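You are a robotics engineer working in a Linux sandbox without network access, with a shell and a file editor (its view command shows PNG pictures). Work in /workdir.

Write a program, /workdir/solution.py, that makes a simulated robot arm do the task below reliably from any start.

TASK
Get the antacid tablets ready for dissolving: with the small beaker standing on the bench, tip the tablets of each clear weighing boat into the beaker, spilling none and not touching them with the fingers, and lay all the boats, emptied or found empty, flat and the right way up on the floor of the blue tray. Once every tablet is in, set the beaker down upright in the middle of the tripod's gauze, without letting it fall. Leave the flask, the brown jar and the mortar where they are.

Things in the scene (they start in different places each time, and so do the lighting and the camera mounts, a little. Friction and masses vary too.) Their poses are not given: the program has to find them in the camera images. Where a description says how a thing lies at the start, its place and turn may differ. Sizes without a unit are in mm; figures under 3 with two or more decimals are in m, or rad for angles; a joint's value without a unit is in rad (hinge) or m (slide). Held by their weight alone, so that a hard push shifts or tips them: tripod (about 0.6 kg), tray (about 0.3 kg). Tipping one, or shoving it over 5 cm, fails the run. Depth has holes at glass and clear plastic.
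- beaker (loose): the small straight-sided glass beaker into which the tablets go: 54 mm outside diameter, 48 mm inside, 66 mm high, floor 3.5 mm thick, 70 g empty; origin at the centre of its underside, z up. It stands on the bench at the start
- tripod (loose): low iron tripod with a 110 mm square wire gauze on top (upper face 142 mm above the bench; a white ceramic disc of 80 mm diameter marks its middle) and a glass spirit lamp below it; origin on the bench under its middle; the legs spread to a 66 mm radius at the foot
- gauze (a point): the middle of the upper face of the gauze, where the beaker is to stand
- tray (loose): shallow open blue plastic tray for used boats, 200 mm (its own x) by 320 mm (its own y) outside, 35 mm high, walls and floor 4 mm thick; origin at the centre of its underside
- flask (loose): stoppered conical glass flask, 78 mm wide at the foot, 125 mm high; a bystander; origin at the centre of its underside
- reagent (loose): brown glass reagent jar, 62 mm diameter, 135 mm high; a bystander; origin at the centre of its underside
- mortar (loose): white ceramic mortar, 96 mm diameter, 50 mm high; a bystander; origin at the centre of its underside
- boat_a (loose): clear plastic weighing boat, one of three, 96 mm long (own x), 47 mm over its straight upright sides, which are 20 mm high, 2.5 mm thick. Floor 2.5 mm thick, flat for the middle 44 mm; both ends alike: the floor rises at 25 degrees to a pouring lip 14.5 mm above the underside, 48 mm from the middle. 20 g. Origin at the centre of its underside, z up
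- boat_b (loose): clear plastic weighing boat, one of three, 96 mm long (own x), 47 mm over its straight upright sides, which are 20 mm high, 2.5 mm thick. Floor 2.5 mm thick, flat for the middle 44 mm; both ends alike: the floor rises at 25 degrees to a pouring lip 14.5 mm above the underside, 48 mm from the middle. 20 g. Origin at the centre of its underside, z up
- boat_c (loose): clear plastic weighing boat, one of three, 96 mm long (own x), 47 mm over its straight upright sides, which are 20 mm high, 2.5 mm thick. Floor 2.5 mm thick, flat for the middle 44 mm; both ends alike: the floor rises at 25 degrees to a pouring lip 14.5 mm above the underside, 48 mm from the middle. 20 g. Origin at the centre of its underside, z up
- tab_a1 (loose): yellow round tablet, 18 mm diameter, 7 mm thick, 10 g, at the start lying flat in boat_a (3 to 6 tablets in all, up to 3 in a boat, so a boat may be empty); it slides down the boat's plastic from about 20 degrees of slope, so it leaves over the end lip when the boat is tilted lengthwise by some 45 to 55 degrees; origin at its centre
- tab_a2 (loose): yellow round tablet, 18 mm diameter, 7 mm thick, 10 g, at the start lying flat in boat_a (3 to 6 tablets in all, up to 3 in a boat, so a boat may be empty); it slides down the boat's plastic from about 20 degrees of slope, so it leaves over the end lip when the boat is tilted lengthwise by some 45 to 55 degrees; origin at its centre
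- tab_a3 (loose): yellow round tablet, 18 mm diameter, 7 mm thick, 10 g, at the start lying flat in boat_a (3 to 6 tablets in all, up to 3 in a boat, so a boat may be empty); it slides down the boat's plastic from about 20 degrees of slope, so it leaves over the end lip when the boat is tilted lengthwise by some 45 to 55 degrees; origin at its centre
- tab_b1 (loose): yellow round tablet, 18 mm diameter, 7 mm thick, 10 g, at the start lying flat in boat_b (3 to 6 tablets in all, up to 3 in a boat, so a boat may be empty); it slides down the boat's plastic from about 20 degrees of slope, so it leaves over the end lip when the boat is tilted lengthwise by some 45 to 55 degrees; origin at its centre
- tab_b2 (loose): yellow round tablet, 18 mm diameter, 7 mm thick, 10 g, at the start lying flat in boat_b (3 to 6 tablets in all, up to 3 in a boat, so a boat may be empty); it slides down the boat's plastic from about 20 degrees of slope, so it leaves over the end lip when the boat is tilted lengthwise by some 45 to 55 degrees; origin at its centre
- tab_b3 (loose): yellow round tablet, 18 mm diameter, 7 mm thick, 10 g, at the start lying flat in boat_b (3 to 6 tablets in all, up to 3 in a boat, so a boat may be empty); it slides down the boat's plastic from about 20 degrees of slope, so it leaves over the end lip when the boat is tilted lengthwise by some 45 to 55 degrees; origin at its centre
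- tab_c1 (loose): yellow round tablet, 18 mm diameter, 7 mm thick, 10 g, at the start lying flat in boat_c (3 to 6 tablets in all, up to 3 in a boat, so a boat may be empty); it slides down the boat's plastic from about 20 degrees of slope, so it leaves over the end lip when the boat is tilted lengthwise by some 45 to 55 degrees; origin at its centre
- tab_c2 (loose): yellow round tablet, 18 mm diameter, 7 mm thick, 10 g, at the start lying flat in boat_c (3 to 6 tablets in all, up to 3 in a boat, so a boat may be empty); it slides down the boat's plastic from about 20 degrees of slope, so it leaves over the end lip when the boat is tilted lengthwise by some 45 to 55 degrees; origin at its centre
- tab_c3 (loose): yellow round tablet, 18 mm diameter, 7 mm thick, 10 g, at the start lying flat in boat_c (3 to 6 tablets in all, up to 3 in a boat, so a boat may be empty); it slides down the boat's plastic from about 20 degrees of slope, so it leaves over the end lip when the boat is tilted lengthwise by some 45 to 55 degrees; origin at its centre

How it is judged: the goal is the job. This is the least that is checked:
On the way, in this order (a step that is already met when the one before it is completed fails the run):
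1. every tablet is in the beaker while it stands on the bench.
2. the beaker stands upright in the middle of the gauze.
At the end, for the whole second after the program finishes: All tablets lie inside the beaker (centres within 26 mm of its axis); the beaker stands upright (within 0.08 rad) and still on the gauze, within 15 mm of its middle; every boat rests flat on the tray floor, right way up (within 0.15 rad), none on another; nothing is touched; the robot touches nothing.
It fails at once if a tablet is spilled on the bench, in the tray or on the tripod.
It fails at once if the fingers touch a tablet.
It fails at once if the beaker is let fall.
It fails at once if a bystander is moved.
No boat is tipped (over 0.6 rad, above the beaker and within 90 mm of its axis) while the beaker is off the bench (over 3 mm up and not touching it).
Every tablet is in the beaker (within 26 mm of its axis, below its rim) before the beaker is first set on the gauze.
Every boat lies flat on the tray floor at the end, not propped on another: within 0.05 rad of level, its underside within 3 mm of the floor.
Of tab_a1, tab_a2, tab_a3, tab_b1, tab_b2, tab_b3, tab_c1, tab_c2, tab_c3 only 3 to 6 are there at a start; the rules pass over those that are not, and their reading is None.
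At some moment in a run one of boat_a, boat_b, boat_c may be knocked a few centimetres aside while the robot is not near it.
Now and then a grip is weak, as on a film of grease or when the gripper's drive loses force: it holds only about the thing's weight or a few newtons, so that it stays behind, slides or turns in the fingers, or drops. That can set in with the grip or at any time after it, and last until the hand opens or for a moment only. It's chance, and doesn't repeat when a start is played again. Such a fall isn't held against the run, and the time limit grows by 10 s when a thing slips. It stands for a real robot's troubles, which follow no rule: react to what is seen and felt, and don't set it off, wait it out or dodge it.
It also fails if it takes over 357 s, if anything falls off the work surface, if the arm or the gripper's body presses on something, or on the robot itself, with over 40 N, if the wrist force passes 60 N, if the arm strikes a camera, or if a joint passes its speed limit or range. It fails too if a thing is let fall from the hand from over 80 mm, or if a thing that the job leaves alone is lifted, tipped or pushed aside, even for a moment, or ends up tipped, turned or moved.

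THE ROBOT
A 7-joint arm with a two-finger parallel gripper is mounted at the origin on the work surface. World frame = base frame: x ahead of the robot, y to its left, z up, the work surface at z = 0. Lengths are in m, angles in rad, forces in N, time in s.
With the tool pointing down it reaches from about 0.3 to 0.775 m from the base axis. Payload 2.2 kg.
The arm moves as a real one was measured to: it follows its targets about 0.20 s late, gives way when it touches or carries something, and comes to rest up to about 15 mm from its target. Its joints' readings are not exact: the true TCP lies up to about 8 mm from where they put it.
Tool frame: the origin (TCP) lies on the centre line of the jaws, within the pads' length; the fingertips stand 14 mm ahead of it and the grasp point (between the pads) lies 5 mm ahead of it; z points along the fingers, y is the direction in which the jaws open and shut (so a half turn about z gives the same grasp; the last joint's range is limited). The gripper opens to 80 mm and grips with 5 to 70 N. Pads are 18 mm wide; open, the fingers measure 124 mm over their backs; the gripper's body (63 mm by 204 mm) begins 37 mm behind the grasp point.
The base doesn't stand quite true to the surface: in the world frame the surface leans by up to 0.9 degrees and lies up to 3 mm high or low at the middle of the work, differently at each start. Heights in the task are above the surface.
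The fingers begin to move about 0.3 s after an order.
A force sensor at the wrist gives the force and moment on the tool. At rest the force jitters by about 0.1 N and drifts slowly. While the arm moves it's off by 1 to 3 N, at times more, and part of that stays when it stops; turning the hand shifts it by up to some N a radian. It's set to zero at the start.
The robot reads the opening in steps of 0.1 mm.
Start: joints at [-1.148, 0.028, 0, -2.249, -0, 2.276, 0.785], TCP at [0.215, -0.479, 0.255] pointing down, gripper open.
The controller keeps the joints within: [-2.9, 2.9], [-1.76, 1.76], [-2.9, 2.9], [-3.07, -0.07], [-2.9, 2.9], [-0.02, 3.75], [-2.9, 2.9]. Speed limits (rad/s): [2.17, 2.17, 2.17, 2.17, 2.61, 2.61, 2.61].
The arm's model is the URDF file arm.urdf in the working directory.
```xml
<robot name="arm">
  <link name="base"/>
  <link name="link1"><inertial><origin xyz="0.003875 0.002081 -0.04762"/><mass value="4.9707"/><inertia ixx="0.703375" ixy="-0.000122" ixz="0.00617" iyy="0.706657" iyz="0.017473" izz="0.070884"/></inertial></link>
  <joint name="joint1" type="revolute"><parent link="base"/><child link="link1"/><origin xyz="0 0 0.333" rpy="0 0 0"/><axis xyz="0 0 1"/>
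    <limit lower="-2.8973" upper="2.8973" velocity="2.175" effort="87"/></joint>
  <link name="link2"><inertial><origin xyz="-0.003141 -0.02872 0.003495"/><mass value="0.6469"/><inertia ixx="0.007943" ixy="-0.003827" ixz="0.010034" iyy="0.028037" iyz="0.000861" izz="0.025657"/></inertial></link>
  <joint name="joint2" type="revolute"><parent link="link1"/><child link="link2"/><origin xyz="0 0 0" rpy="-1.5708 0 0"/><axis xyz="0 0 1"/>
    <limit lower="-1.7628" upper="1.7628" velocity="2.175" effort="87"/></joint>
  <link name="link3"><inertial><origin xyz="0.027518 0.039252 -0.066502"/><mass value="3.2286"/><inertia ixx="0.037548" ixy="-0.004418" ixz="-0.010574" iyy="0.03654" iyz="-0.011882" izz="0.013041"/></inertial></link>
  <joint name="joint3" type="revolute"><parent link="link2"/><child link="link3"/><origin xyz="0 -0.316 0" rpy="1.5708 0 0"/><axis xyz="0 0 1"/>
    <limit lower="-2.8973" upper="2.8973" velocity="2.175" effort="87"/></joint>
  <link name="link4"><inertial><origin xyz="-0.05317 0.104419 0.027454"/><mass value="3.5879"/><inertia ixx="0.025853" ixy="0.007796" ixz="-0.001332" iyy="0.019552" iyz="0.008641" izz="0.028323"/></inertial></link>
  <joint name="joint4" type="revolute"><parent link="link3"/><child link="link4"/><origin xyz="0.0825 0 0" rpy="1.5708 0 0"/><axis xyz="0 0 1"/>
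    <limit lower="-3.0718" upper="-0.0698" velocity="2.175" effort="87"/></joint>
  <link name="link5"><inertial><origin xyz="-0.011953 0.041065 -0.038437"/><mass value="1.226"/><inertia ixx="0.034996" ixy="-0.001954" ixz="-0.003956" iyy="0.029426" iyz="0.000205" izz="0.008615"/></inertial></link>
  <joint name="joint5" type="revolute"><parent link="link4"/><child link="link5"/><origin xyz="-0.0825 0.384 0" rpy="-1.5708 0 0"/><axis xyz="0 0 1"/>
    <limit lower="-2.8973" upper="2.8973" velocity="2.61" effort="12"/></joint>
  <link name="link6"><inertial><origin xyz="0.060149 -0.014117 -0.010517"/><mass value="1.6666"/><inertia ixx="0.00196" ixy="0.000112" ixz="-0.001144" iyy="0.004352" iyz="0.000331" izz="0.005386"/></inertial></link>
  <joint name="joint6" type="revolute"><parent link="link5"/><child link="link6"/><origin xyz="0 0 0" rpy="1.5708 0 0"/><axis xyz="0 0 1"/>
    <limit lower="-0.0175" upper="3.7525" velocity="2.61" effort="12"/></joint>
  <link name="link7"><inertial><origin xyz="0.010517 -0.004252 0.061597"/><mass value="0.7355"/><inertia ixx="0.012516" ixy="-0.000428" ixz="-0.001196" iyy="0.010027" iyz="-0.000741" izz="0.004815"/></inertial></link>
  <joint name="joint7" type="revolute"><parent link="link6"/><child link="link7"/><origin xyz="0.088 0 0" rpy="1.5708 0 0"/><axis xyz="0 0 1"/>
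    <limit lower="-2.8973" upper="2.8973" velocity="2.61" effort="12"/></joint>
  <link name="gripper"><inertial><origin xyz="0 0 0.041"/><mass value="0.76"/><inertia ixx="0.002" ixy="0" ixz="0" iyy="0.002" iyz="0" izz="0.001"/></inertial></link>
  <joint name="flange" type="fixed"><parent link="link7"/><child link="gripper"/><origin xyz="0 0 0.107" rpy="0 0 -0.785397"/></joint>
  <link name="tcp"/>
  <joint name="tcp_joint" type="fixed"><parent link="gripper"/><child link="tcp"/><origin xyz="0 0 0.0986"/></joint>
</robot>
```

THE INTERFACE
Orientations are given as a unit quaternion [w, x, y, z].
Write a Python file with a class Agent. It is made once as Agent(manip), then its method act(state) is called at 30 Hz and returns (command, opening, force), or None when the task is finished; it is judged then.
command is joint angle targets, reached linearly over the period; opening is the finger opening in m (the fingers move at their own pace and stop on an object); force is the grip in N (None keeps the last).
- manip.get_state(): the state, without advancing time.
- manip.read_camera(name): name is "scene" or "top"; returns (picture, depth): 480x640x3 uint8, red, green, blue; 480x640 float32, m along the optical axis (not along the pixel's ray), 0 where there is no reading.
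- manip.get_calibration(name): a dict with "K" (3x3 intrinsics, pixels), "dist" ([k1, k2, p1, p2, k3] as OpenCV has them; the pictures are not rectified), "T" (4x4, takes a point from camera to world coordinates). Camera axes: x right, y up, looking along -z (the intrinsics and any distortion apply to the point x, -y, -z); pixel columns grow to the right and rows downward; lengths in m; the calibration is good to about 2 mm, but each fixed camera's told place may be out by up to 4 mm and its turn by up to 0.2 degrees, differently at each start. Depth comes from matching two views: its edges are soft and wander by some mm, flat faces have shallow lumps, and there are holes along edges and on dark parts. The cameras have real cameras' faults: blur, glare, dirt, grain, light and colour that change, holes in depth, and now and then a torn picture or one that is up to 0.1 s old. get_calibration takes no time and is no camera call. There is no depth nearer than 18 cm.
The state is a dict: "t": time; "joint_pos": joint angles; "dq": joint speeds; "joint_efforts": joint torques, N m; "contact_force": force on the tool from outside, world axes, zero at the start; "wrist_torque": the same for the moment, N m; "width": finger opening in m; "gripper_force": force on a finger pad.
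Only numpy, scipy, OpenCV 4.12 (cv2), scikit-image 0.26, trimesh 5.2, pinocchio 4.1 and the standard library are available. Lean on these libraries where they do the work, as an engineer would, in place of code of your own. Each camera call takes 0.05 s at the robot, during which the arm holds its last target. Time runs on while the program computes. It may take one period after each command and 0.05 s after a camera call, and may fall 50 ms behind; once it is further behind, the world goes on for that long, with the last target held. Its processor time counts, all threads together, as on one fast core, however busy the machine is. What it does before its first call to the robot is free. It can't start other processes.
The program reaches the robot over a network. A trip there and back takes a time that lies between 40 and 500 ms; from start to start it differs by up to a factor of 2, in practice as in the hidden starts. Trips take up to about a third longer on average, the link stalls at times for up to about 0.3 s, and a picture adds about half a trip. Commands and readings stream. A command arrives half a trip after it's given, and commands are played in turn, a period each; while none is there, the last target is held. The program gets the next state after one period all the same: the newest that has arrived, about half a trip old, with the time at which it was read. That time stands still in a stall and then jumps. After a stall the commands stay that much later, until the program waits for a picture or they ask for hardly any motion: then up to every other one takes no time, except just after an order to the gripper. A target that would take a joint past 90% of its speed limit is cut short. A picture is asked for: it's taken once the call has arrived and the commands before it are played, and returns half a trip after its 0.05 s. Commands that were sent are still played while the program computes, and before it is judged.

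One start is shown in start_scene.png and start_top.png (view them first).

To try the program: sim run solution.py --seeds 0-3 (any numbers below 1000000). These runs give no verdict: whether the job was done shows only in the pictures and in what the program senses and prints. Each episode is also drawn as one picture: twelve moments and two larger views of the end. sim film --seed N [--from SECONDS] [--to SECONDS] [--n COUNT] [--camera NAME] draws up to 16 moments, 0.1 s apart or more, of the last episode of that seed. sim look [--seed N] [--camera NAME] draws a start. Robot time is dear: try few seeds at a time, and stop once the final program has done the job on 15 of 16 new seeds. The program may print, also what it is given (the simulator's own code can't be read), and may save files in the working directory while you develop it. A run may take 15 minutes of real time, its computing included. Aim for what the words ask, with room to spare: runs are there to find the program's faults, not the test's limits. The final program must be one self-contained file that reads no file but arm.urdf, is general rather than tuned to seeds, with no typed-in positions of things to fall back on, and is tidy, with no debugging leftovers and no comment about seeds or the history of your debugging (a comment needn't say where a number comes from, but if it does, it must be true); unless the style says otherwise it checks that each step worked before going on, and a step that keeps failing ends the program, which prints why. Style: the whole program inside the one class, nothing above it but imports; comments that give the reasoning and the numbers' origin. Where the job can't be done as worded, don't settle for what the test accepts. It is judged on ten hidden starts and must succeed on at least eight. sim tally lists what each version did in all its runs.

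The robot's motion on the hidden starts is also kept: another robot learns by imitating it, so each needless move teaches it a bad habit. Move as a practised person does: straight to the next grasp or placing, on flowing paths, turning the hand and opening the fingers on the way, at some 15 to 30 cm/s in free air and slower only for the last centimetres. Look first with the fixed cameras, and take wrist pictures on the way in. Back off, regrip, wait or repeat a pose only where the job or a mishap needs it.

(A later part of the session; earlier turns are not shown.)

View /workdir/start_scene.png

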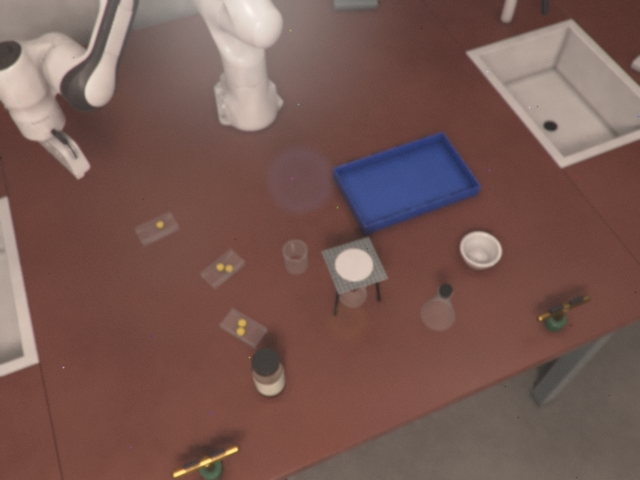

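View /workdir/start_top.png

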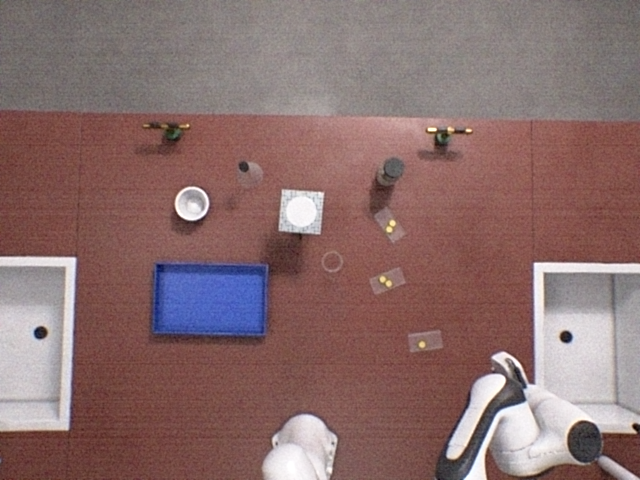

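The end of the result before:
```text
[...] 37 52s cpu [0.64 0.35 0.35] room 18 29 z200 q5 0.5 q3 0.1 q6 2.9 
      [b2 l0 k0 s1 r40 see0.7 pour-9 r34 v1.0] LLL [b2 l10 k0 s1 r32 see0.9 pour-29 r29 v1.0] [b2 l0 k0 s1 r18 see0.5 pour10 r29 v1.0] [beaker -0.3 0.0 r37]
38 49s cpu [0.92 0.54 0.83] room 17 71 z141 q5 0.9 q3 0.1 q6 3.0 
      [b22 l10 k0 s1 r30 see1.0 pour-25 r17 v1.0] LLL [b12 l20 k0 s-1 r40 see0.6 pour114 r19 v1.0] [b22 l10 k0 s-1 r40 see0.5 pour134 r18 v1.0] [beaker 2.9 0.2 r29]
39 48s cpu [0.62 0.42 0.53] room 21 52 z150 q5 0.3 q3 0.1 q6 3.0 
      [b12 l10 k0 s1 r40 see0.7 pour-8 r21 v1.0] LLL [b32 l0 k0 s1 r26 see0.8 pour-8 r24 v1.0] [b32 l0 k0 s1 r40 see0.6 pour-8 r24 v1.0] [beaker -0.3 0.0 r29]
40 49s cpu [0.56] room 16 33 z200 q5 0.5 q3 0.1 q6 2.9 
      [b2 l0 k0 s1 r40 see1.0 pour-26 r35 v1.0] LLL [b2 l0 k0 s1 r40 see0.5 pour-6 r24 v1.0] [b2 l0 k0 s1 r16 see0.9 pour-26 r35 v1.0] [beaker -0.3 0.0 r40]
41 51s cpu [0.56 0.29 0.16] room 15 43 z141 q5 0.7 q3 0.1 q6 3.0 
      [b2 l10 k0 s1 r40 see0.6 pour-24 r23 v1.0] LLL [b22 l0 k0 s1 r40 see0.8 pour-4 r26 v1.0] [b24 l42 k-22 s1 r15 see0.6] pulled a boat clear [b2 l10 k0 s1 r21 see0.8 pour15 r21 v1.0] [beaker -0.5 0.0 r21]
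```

```bash
cd /workdir; cat > dev/wrap.py <<'E'

import pickle,time
_Base=Agent
class _M:
    def __init__(s,m,o): s.m=m;s.o=o;s.shots=[]
    def get_calibration(s,n): return s.m.get_calibration(n)
    def get_state(s): return s.m.get_state()
    def read_camera(s,n):
        r=s.m.read_camera(n);s.shots.append((n,len(s.o.log),r[0],r[1].astype(np.float16)));return r
class Agent(_Base):
    def __init__(s,m):
        s.log=[];s.notes=[];s.raw=m;super().__init__(_M(m,s))
    def note(s,k,*a):
        f=lambda v: np.round(v*1e3,1) if isinstance(v,np.ndarray) and v.ndim==1 else round(float(v),3)
        if k=='plan':
            g=a[0];print('   plan',('b%d l%d k%d s%d'%(g.back*1e3,g.lean,g.skew,g.sign)) if hasattr(g,'back') else 'beaker',np.round(g.x,3),'r%d'%(g.room*1e3),'pour%d'%np.degrees(g.pour.yaw) if hasattr(g,'pour') else '')
        else: print('   %.1f'%s.state['t'],k,*[f(v) for v in a if np.isscalar(v) or (isinstance(v,np.ndarray) and v.ndim==1)])
        if k=='hold':
            q,x,views,clues,T0,T1=a;s.notes.append((k,[(v.rgb[c.box[1]:c.box[3],c.box[0]:c.box[2]],c.seen,c.weight,s.outline(c.cam,s.boat_parts,T1,c.box)) for v,c in zip(views,clues)]))
    def act(s,st):
        try: r=super().act(st)
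        except Exception:
            import traceback;print(traceback.format_exc());r=None
        if r is None:
            pickle.dump(dict(log=s.log,notes=s.notes,shots=s.manip.shots,base=s.base,cams={n:(c.T,c.depth_gain) for n,c in s.cams.items()},cal={n:s.raw.get_calibration(n) for n in s.cams},beaker=s.beaker,gauze=s.gauze,tray=s.tray),open('data/run_%d.pkl'%(time.time()*1000),'wb'));return None
        s.log.append(dict(st,cmd=r[0].copy(),w=r[1],ref=s.q.copy(),x=s.x.copy(),at=s.where(),held=None if s.held is None else s.held.T.copy(),off=s.offset.copy()));return r
E
cat > dev/run.sh <<'E'
#!/bin/bash
cd /workdir; cat solution.py dev/wrap.py > dev/logged.py; [ -n "$EXTRA" ] && cat $EXTRA >> dev/logged.py
for s in "$@"; do sim run dev/logged.py --seeds $s; f=$(ls data/run_* 2>/dev/null | tail -1); [ -n "$f" ] && mv $f data/r$s.pkl; done
E
chmod +x dev/run.sh; time dev/run.sh 3
```

```text
seed 3: ran (60.33 s, 1.04 s of it while the program computed)
  peaks (forces smoothed over 0.04 s; joint_speed as a share of its limit): {'wrist_N': 6.33, 'joint_speed': 0.5}
  printed:
       plan b2 l0 k0 s1 [ 0.314 -0.332  0.016  0.234 -0.   ] r40 pour-3
       3.7 check 0.792 [ 1.1 -0.3]
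       6.1 grasp [0.3 0.7 0.5 3.3 1.6] [-1116.1    -8.4  -692.5] 0.047
       9.3 hold 0.669 [-2.9 -0.3  0.3 41.5]
       12.5 poured
       16.1 set 1.0 [-0.3  1.   1.2 -2.3  3. ]
     16.1 s  a boat is in the tray
       plan b2 l0 k0 s1 [ 0.453 -0.139  0.016 -1.344 -0.   ] r40 pour-43
       19.6 check 0.811 [-5.4  0.3]
       19.6 check 0.766 [ 0.5 -0.1]
       22.0 grasp [-1.  -0.6  0.2  0.2  2.7] [ 350.9 -391.8   58.3] 0.047
       24.7 hold 0.76 [ 1.6 -1.  -0.3 94.5]
       27.9 poured
       30.8 set 1.0 [ 0.3  0.3  0.5 -1.3  3.2]
     30.8 s  a boat is in the tray
       plan b2 l0 k0 s1 [ 0.563 -0.283  0.016  1.005 -0.   ] r40 pour-3
       34.3 check 0.809 [-11.8  35.2]
       34.3 check 0.809 [-2.5  1.4]
     34.3 s  the boat has moved
       plan b2 l0 k0 s1 [ 0.551 -0.248  0.016  1.085 -0.   ] r40 pour-3
       35.5 check 0.787 [0.  0.2]
       38.0 grasp [-0.9  0.8  0.1 -1.1 -0.6] [-1688.8  -731.5  -103.8] 0.047
       41.1 hold 0.687 [-3.6 -0.6  1.  57.5]
       44.3 poured
       47.1 set 1.0 [ 0.7  0.7  1.3 -2.6  0. ]
     47.1 s  a boat is in the tray
       plan beaker [ 0.484  0.006  0.048 -0.262  0.   ] r28 
       49.3 check 0.799 [-2.9  1.8]
       54.1 beaker
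       56.0 set 1.0 [-0.  -1.3  0.7  0.7 -2.9]
       57.9 end 0.776 [1.2 3.3]
seed 3 drawn, picture: /workdir/pics/film_45_3.png
1 run

real	1m17.629s
user	0m0.033s
sys	0m0.015s
```

```bash
cd /workdir; cat > dev/v.py <<'E'
import sys,pickle,numpy as np,cv2
sys.path.insert(0,'dev');from plot import plot
r=pickle.load(open(f'data/r{sys.argv[1]}.pkl','rb'));L=r['log'];g=lambda n:np.array([l[n] for l in L]);t=g('t')+np.arange(len(L))*1e-6
sl=slice(None) if len(sys.argv)<3 else (t>float(sys.argv[2]))&(t<float(sys.argv[3]))
X=g('x');P=g('at')[:,:3,3];R=g('at')[:,:3,:3]
# cross-track error: nearest of the recent reference points
E=[];A=[]
for i in range(len(L)):
    w=X[max(0,i-28):i+1];w=np.vstack([w[:-1]+u*(w[1:]-w[:-1]) for u in(0,.25,.5,.75)]+[w[-1:]]);pit=np.arctan2(-R[i,2,0],-R[i,2,2]);k=np.argmin(np.linalg.norm(w[:,:3]-P[i],axis=1)+.02*abs(w[:,4]-pit));E.append(P[i]-w[k,:3]);A.append([pit-w[k,4],R[i,2,1]])
plot([(n,t[sl],np.array(y)[sl]) for n,y in[('xyz',P),('yaw pitch',X[:,3:]),('cross err mm',np.array(E)*1e3),('pitch roll err deg',np.degrees(A)),('dq',g('dq')),('force',g('contact_force')),('width mm',np.c_[g('w'),g('width')]*1e3),('grip',g('gripper_force'))]],'pics/a.png')
rows=[]
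for k,vs in r['notes']:
    rows.append(np.hstack([cv2.resize(im.astype(np.uint8),(320,320),interpolation=0) for rgb,seen,w,m in vs for im in(rgb[:,:,::-1],np.dstack([w*.5,m,seen])*255)]))
if rows: cv2.imwrite('pics/b.png',np.vstack([cv2.resize(x,(1280,320)) for x in rows]))
E
python3 dev/v.py 3
```

View /workdir/pics/film_45_3.png

View /workdir/pics/a.png

View /workdir/pics/b.png

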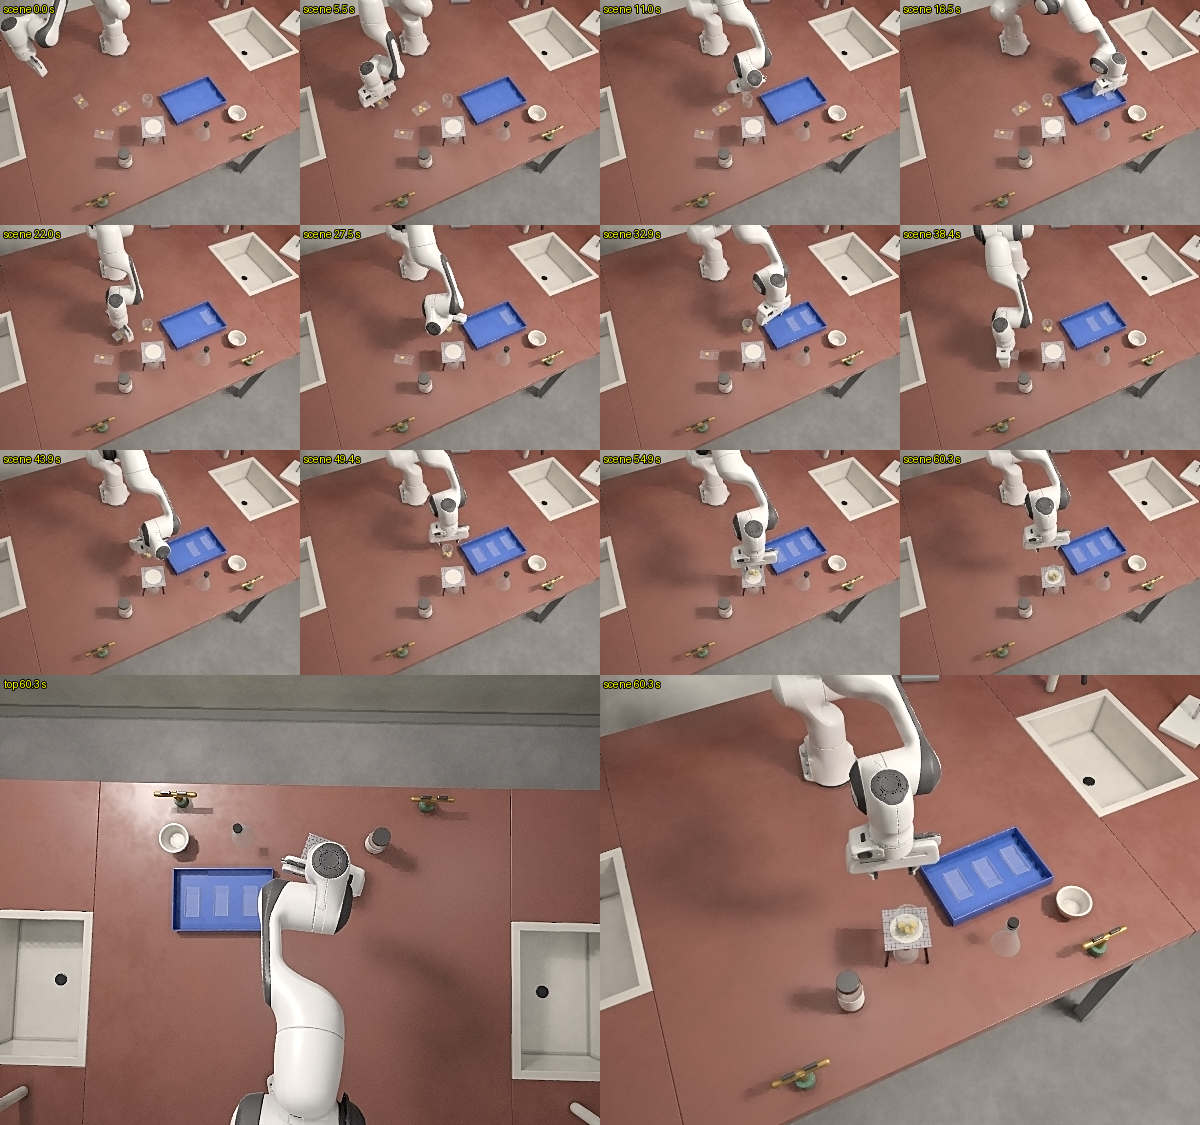

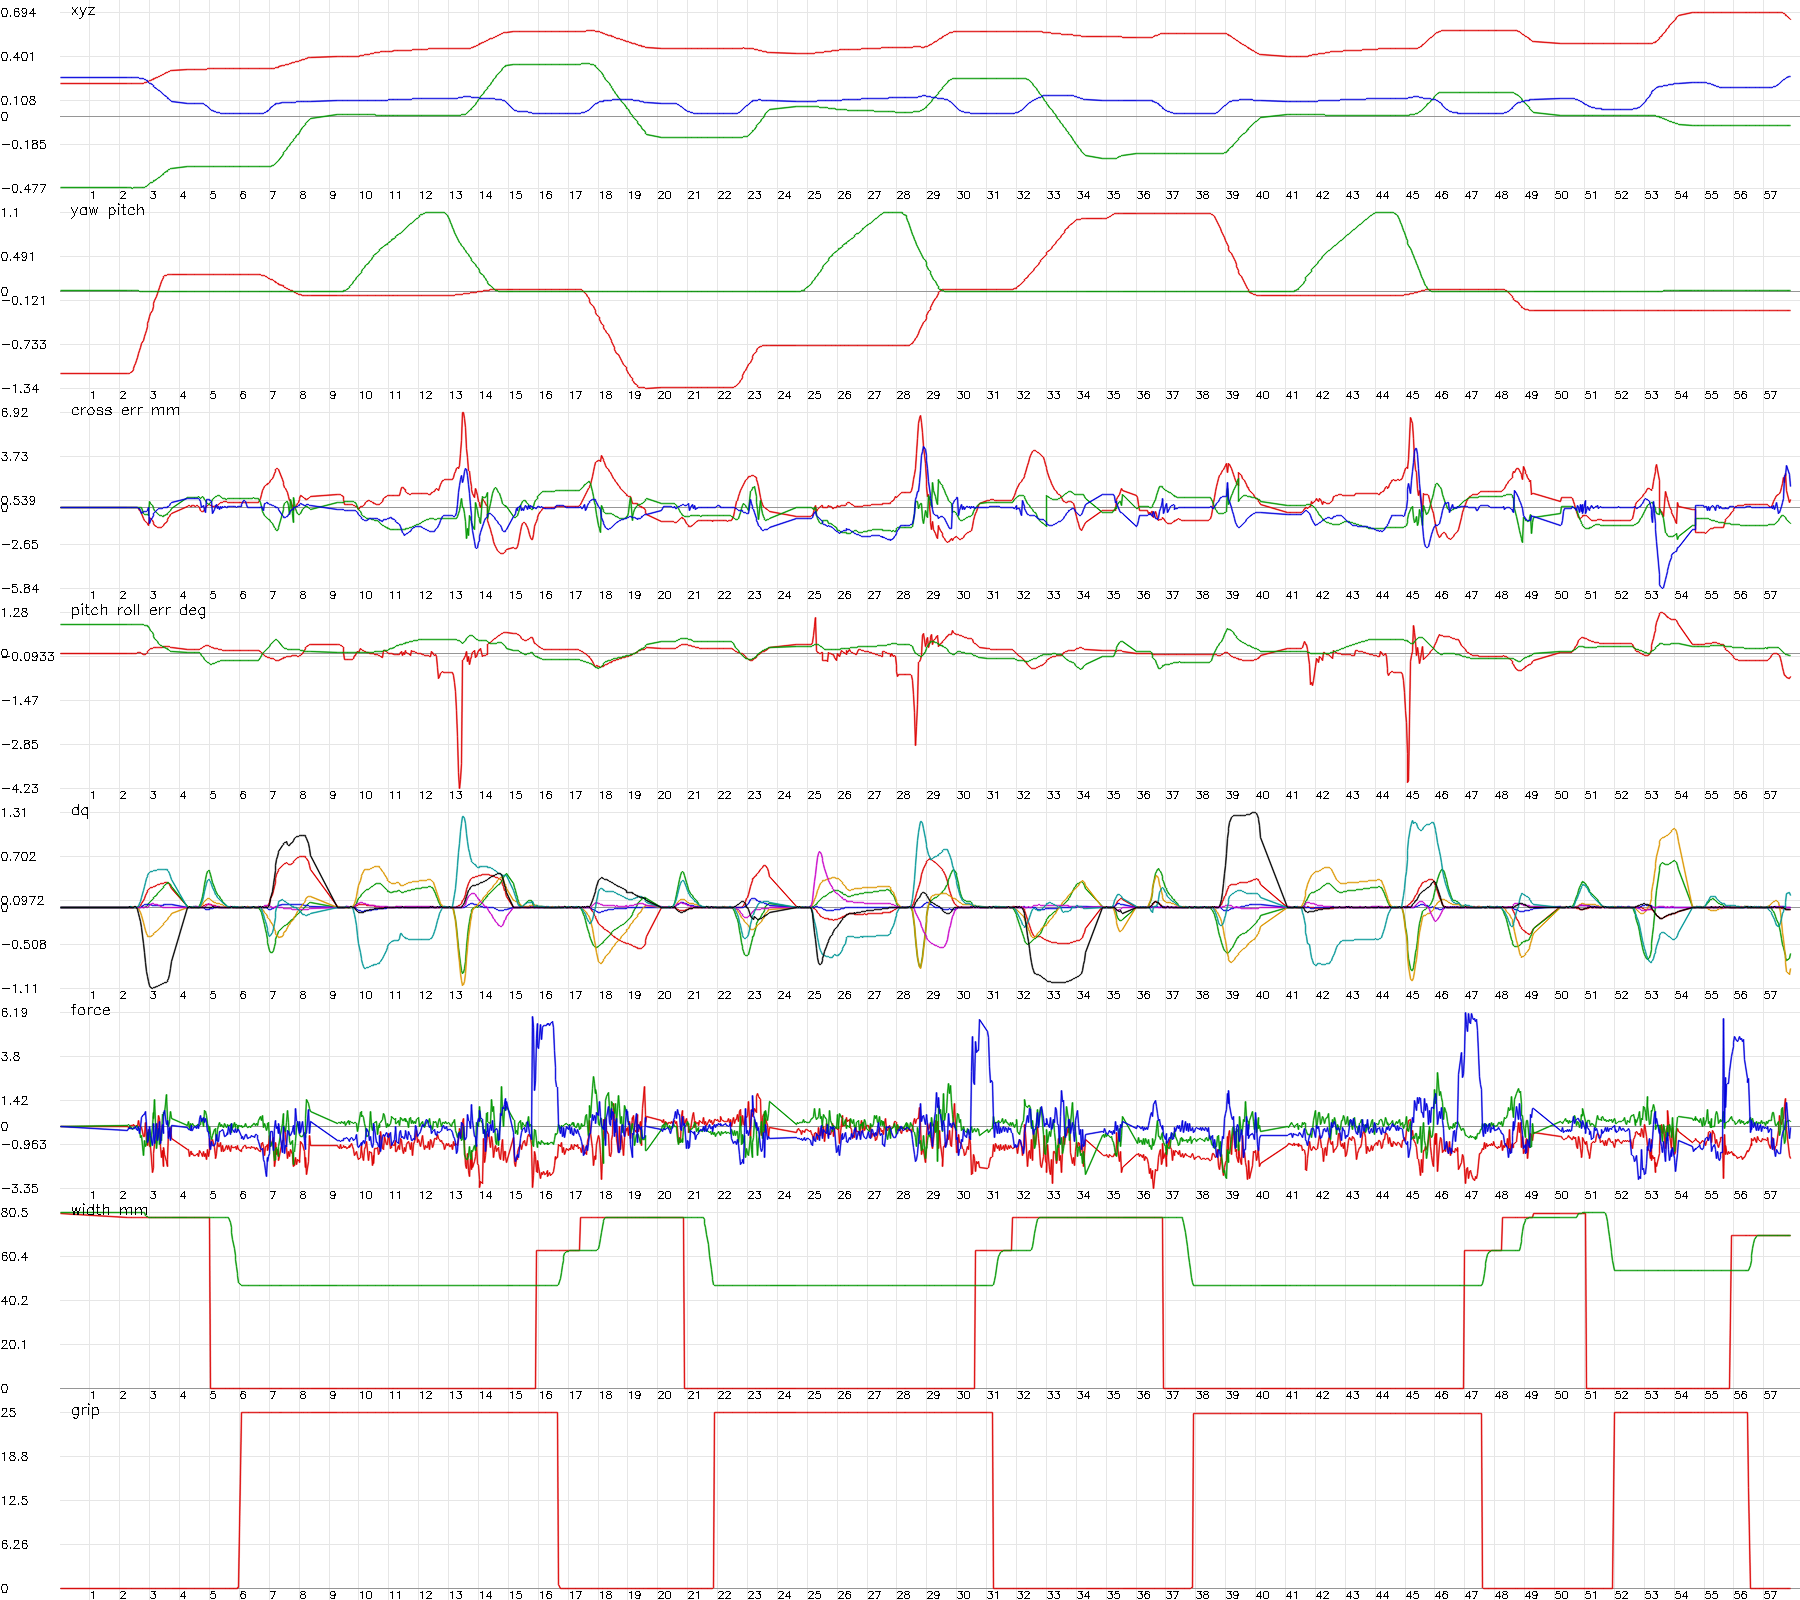

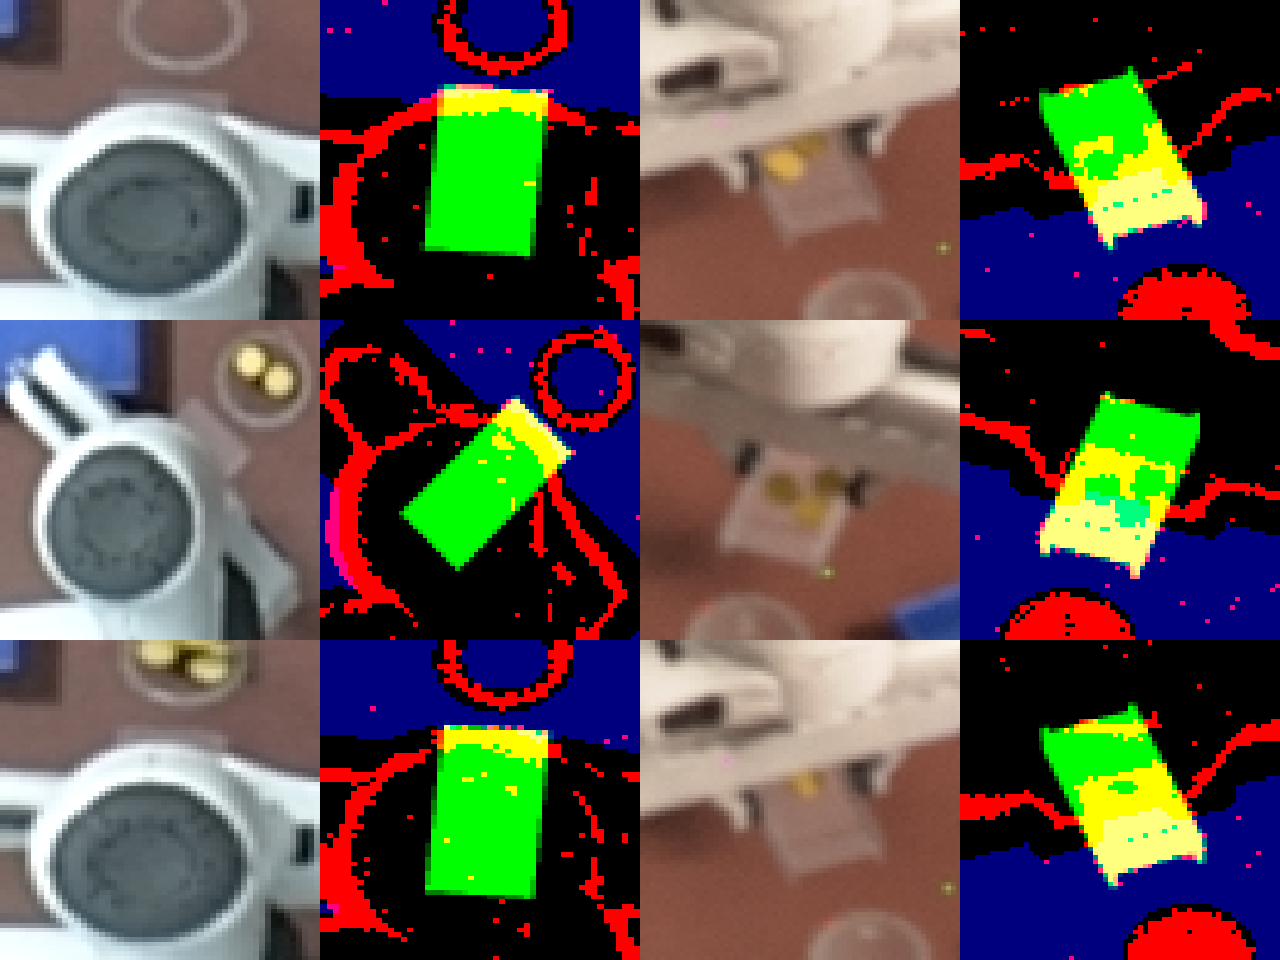

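```bash
cd /workdir; cat > dev/torn.py <<'E'
import pickle,numpy as np,cv2
out=[]
for i in range(42):
    d=pickle.load(open(f'data/s{i}.pkl','rb'))
    for n in('top','scene'):
        G=np.array([cv2.GaussianBlur(f[0].mean(2),(0,0),1.2) for f in d[n]]);H=np.array([cv2.blur((f[1]==0)*1.,(3,3)) for f in d[n]])
        E=np.abs(np.gradient(G,axis=2));E/=E.mean((1,2),keepdims=True)
        for k in range(1,len(G)):
            a=cv2.blur((np.abs(E[k]-E[0])>6).mean(1)[:,None],(1,40)).max();b=cv2.blur((np.abs(H[k]-H[0])>.8).mean(1)[:,None],(1,40)).max();out.append((a,b,i,n,k))
print(len(out));print(sorted(out)[-8:]);print(sorted(out,key=lambda o:o[1])[-8:])
a,b,i,n,k=sorted(out)[-1];d=pickle.load(open(f'data/s{i}.pkl','rb'))
cv2.imwrite('pics/a.png',np.vstack([np.hstack([d[n][j][0][:,:,::-1],np.dstack([(d[n][j][1]==0)*255]*3).astype(np.uint8)]) for j in(0,k)]))
E
python3 dev/torn.py
```

View /workdir/pics/a.png

```text
180
[(np.float64(0.0012890625000000005), np.float64(0.02304687500000001), 8, 'top', 2), (np.float64(0.0014453125000000004), np.float64(0.0271875), 8, 'top', 4), (np.float64(0.006484375000000002), np.float64(0.007929687499999996), 13, 'top', 1), (np.float64(0.011132812499999997), np.float64(0.08652343750000002), 11, 'top', 4), (np.float64(0.018671875000000008), np.float64(0.07125000000000008), 11, 'top', 1), (np.float64(0.026523437499999997), np.float64(0.0254296875), 21, 'top', 1), (np.float64(0.03535156250000007), np.float64(0.059414062499999976), 11, 'top', 5), (np.float64(0.0354296875), np.float64(0.07070312500000002), 11, 'top', 3)]
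[(np.float64(0.0), np.float64(0.050156250000000006), 19, 'top', 1), (np.float64(0.0), np.float64(0.05121093750000001), 9, 'top', 3), (np.float64(0.03535156250000007), np.float64(0.059414062499999976), 11, 'top', 5), (np.float64(0.0), np.float64(0.059492187499999974), 9, 'top', 2), (np.float64(0.0354296875), np.float64(0.07070312500000002), 11, 'top', 3), (np.float64(0.018671875000000008), np.float64(0.07125000000000008), 11, 'top', 1), (np.float64(0.0), np.float64(0.07921875000000006), 11, 'top', 2), (np.float64(0.011132812499999997), np.float64(0.08652343750000002), 11, 'top', 4)]
```

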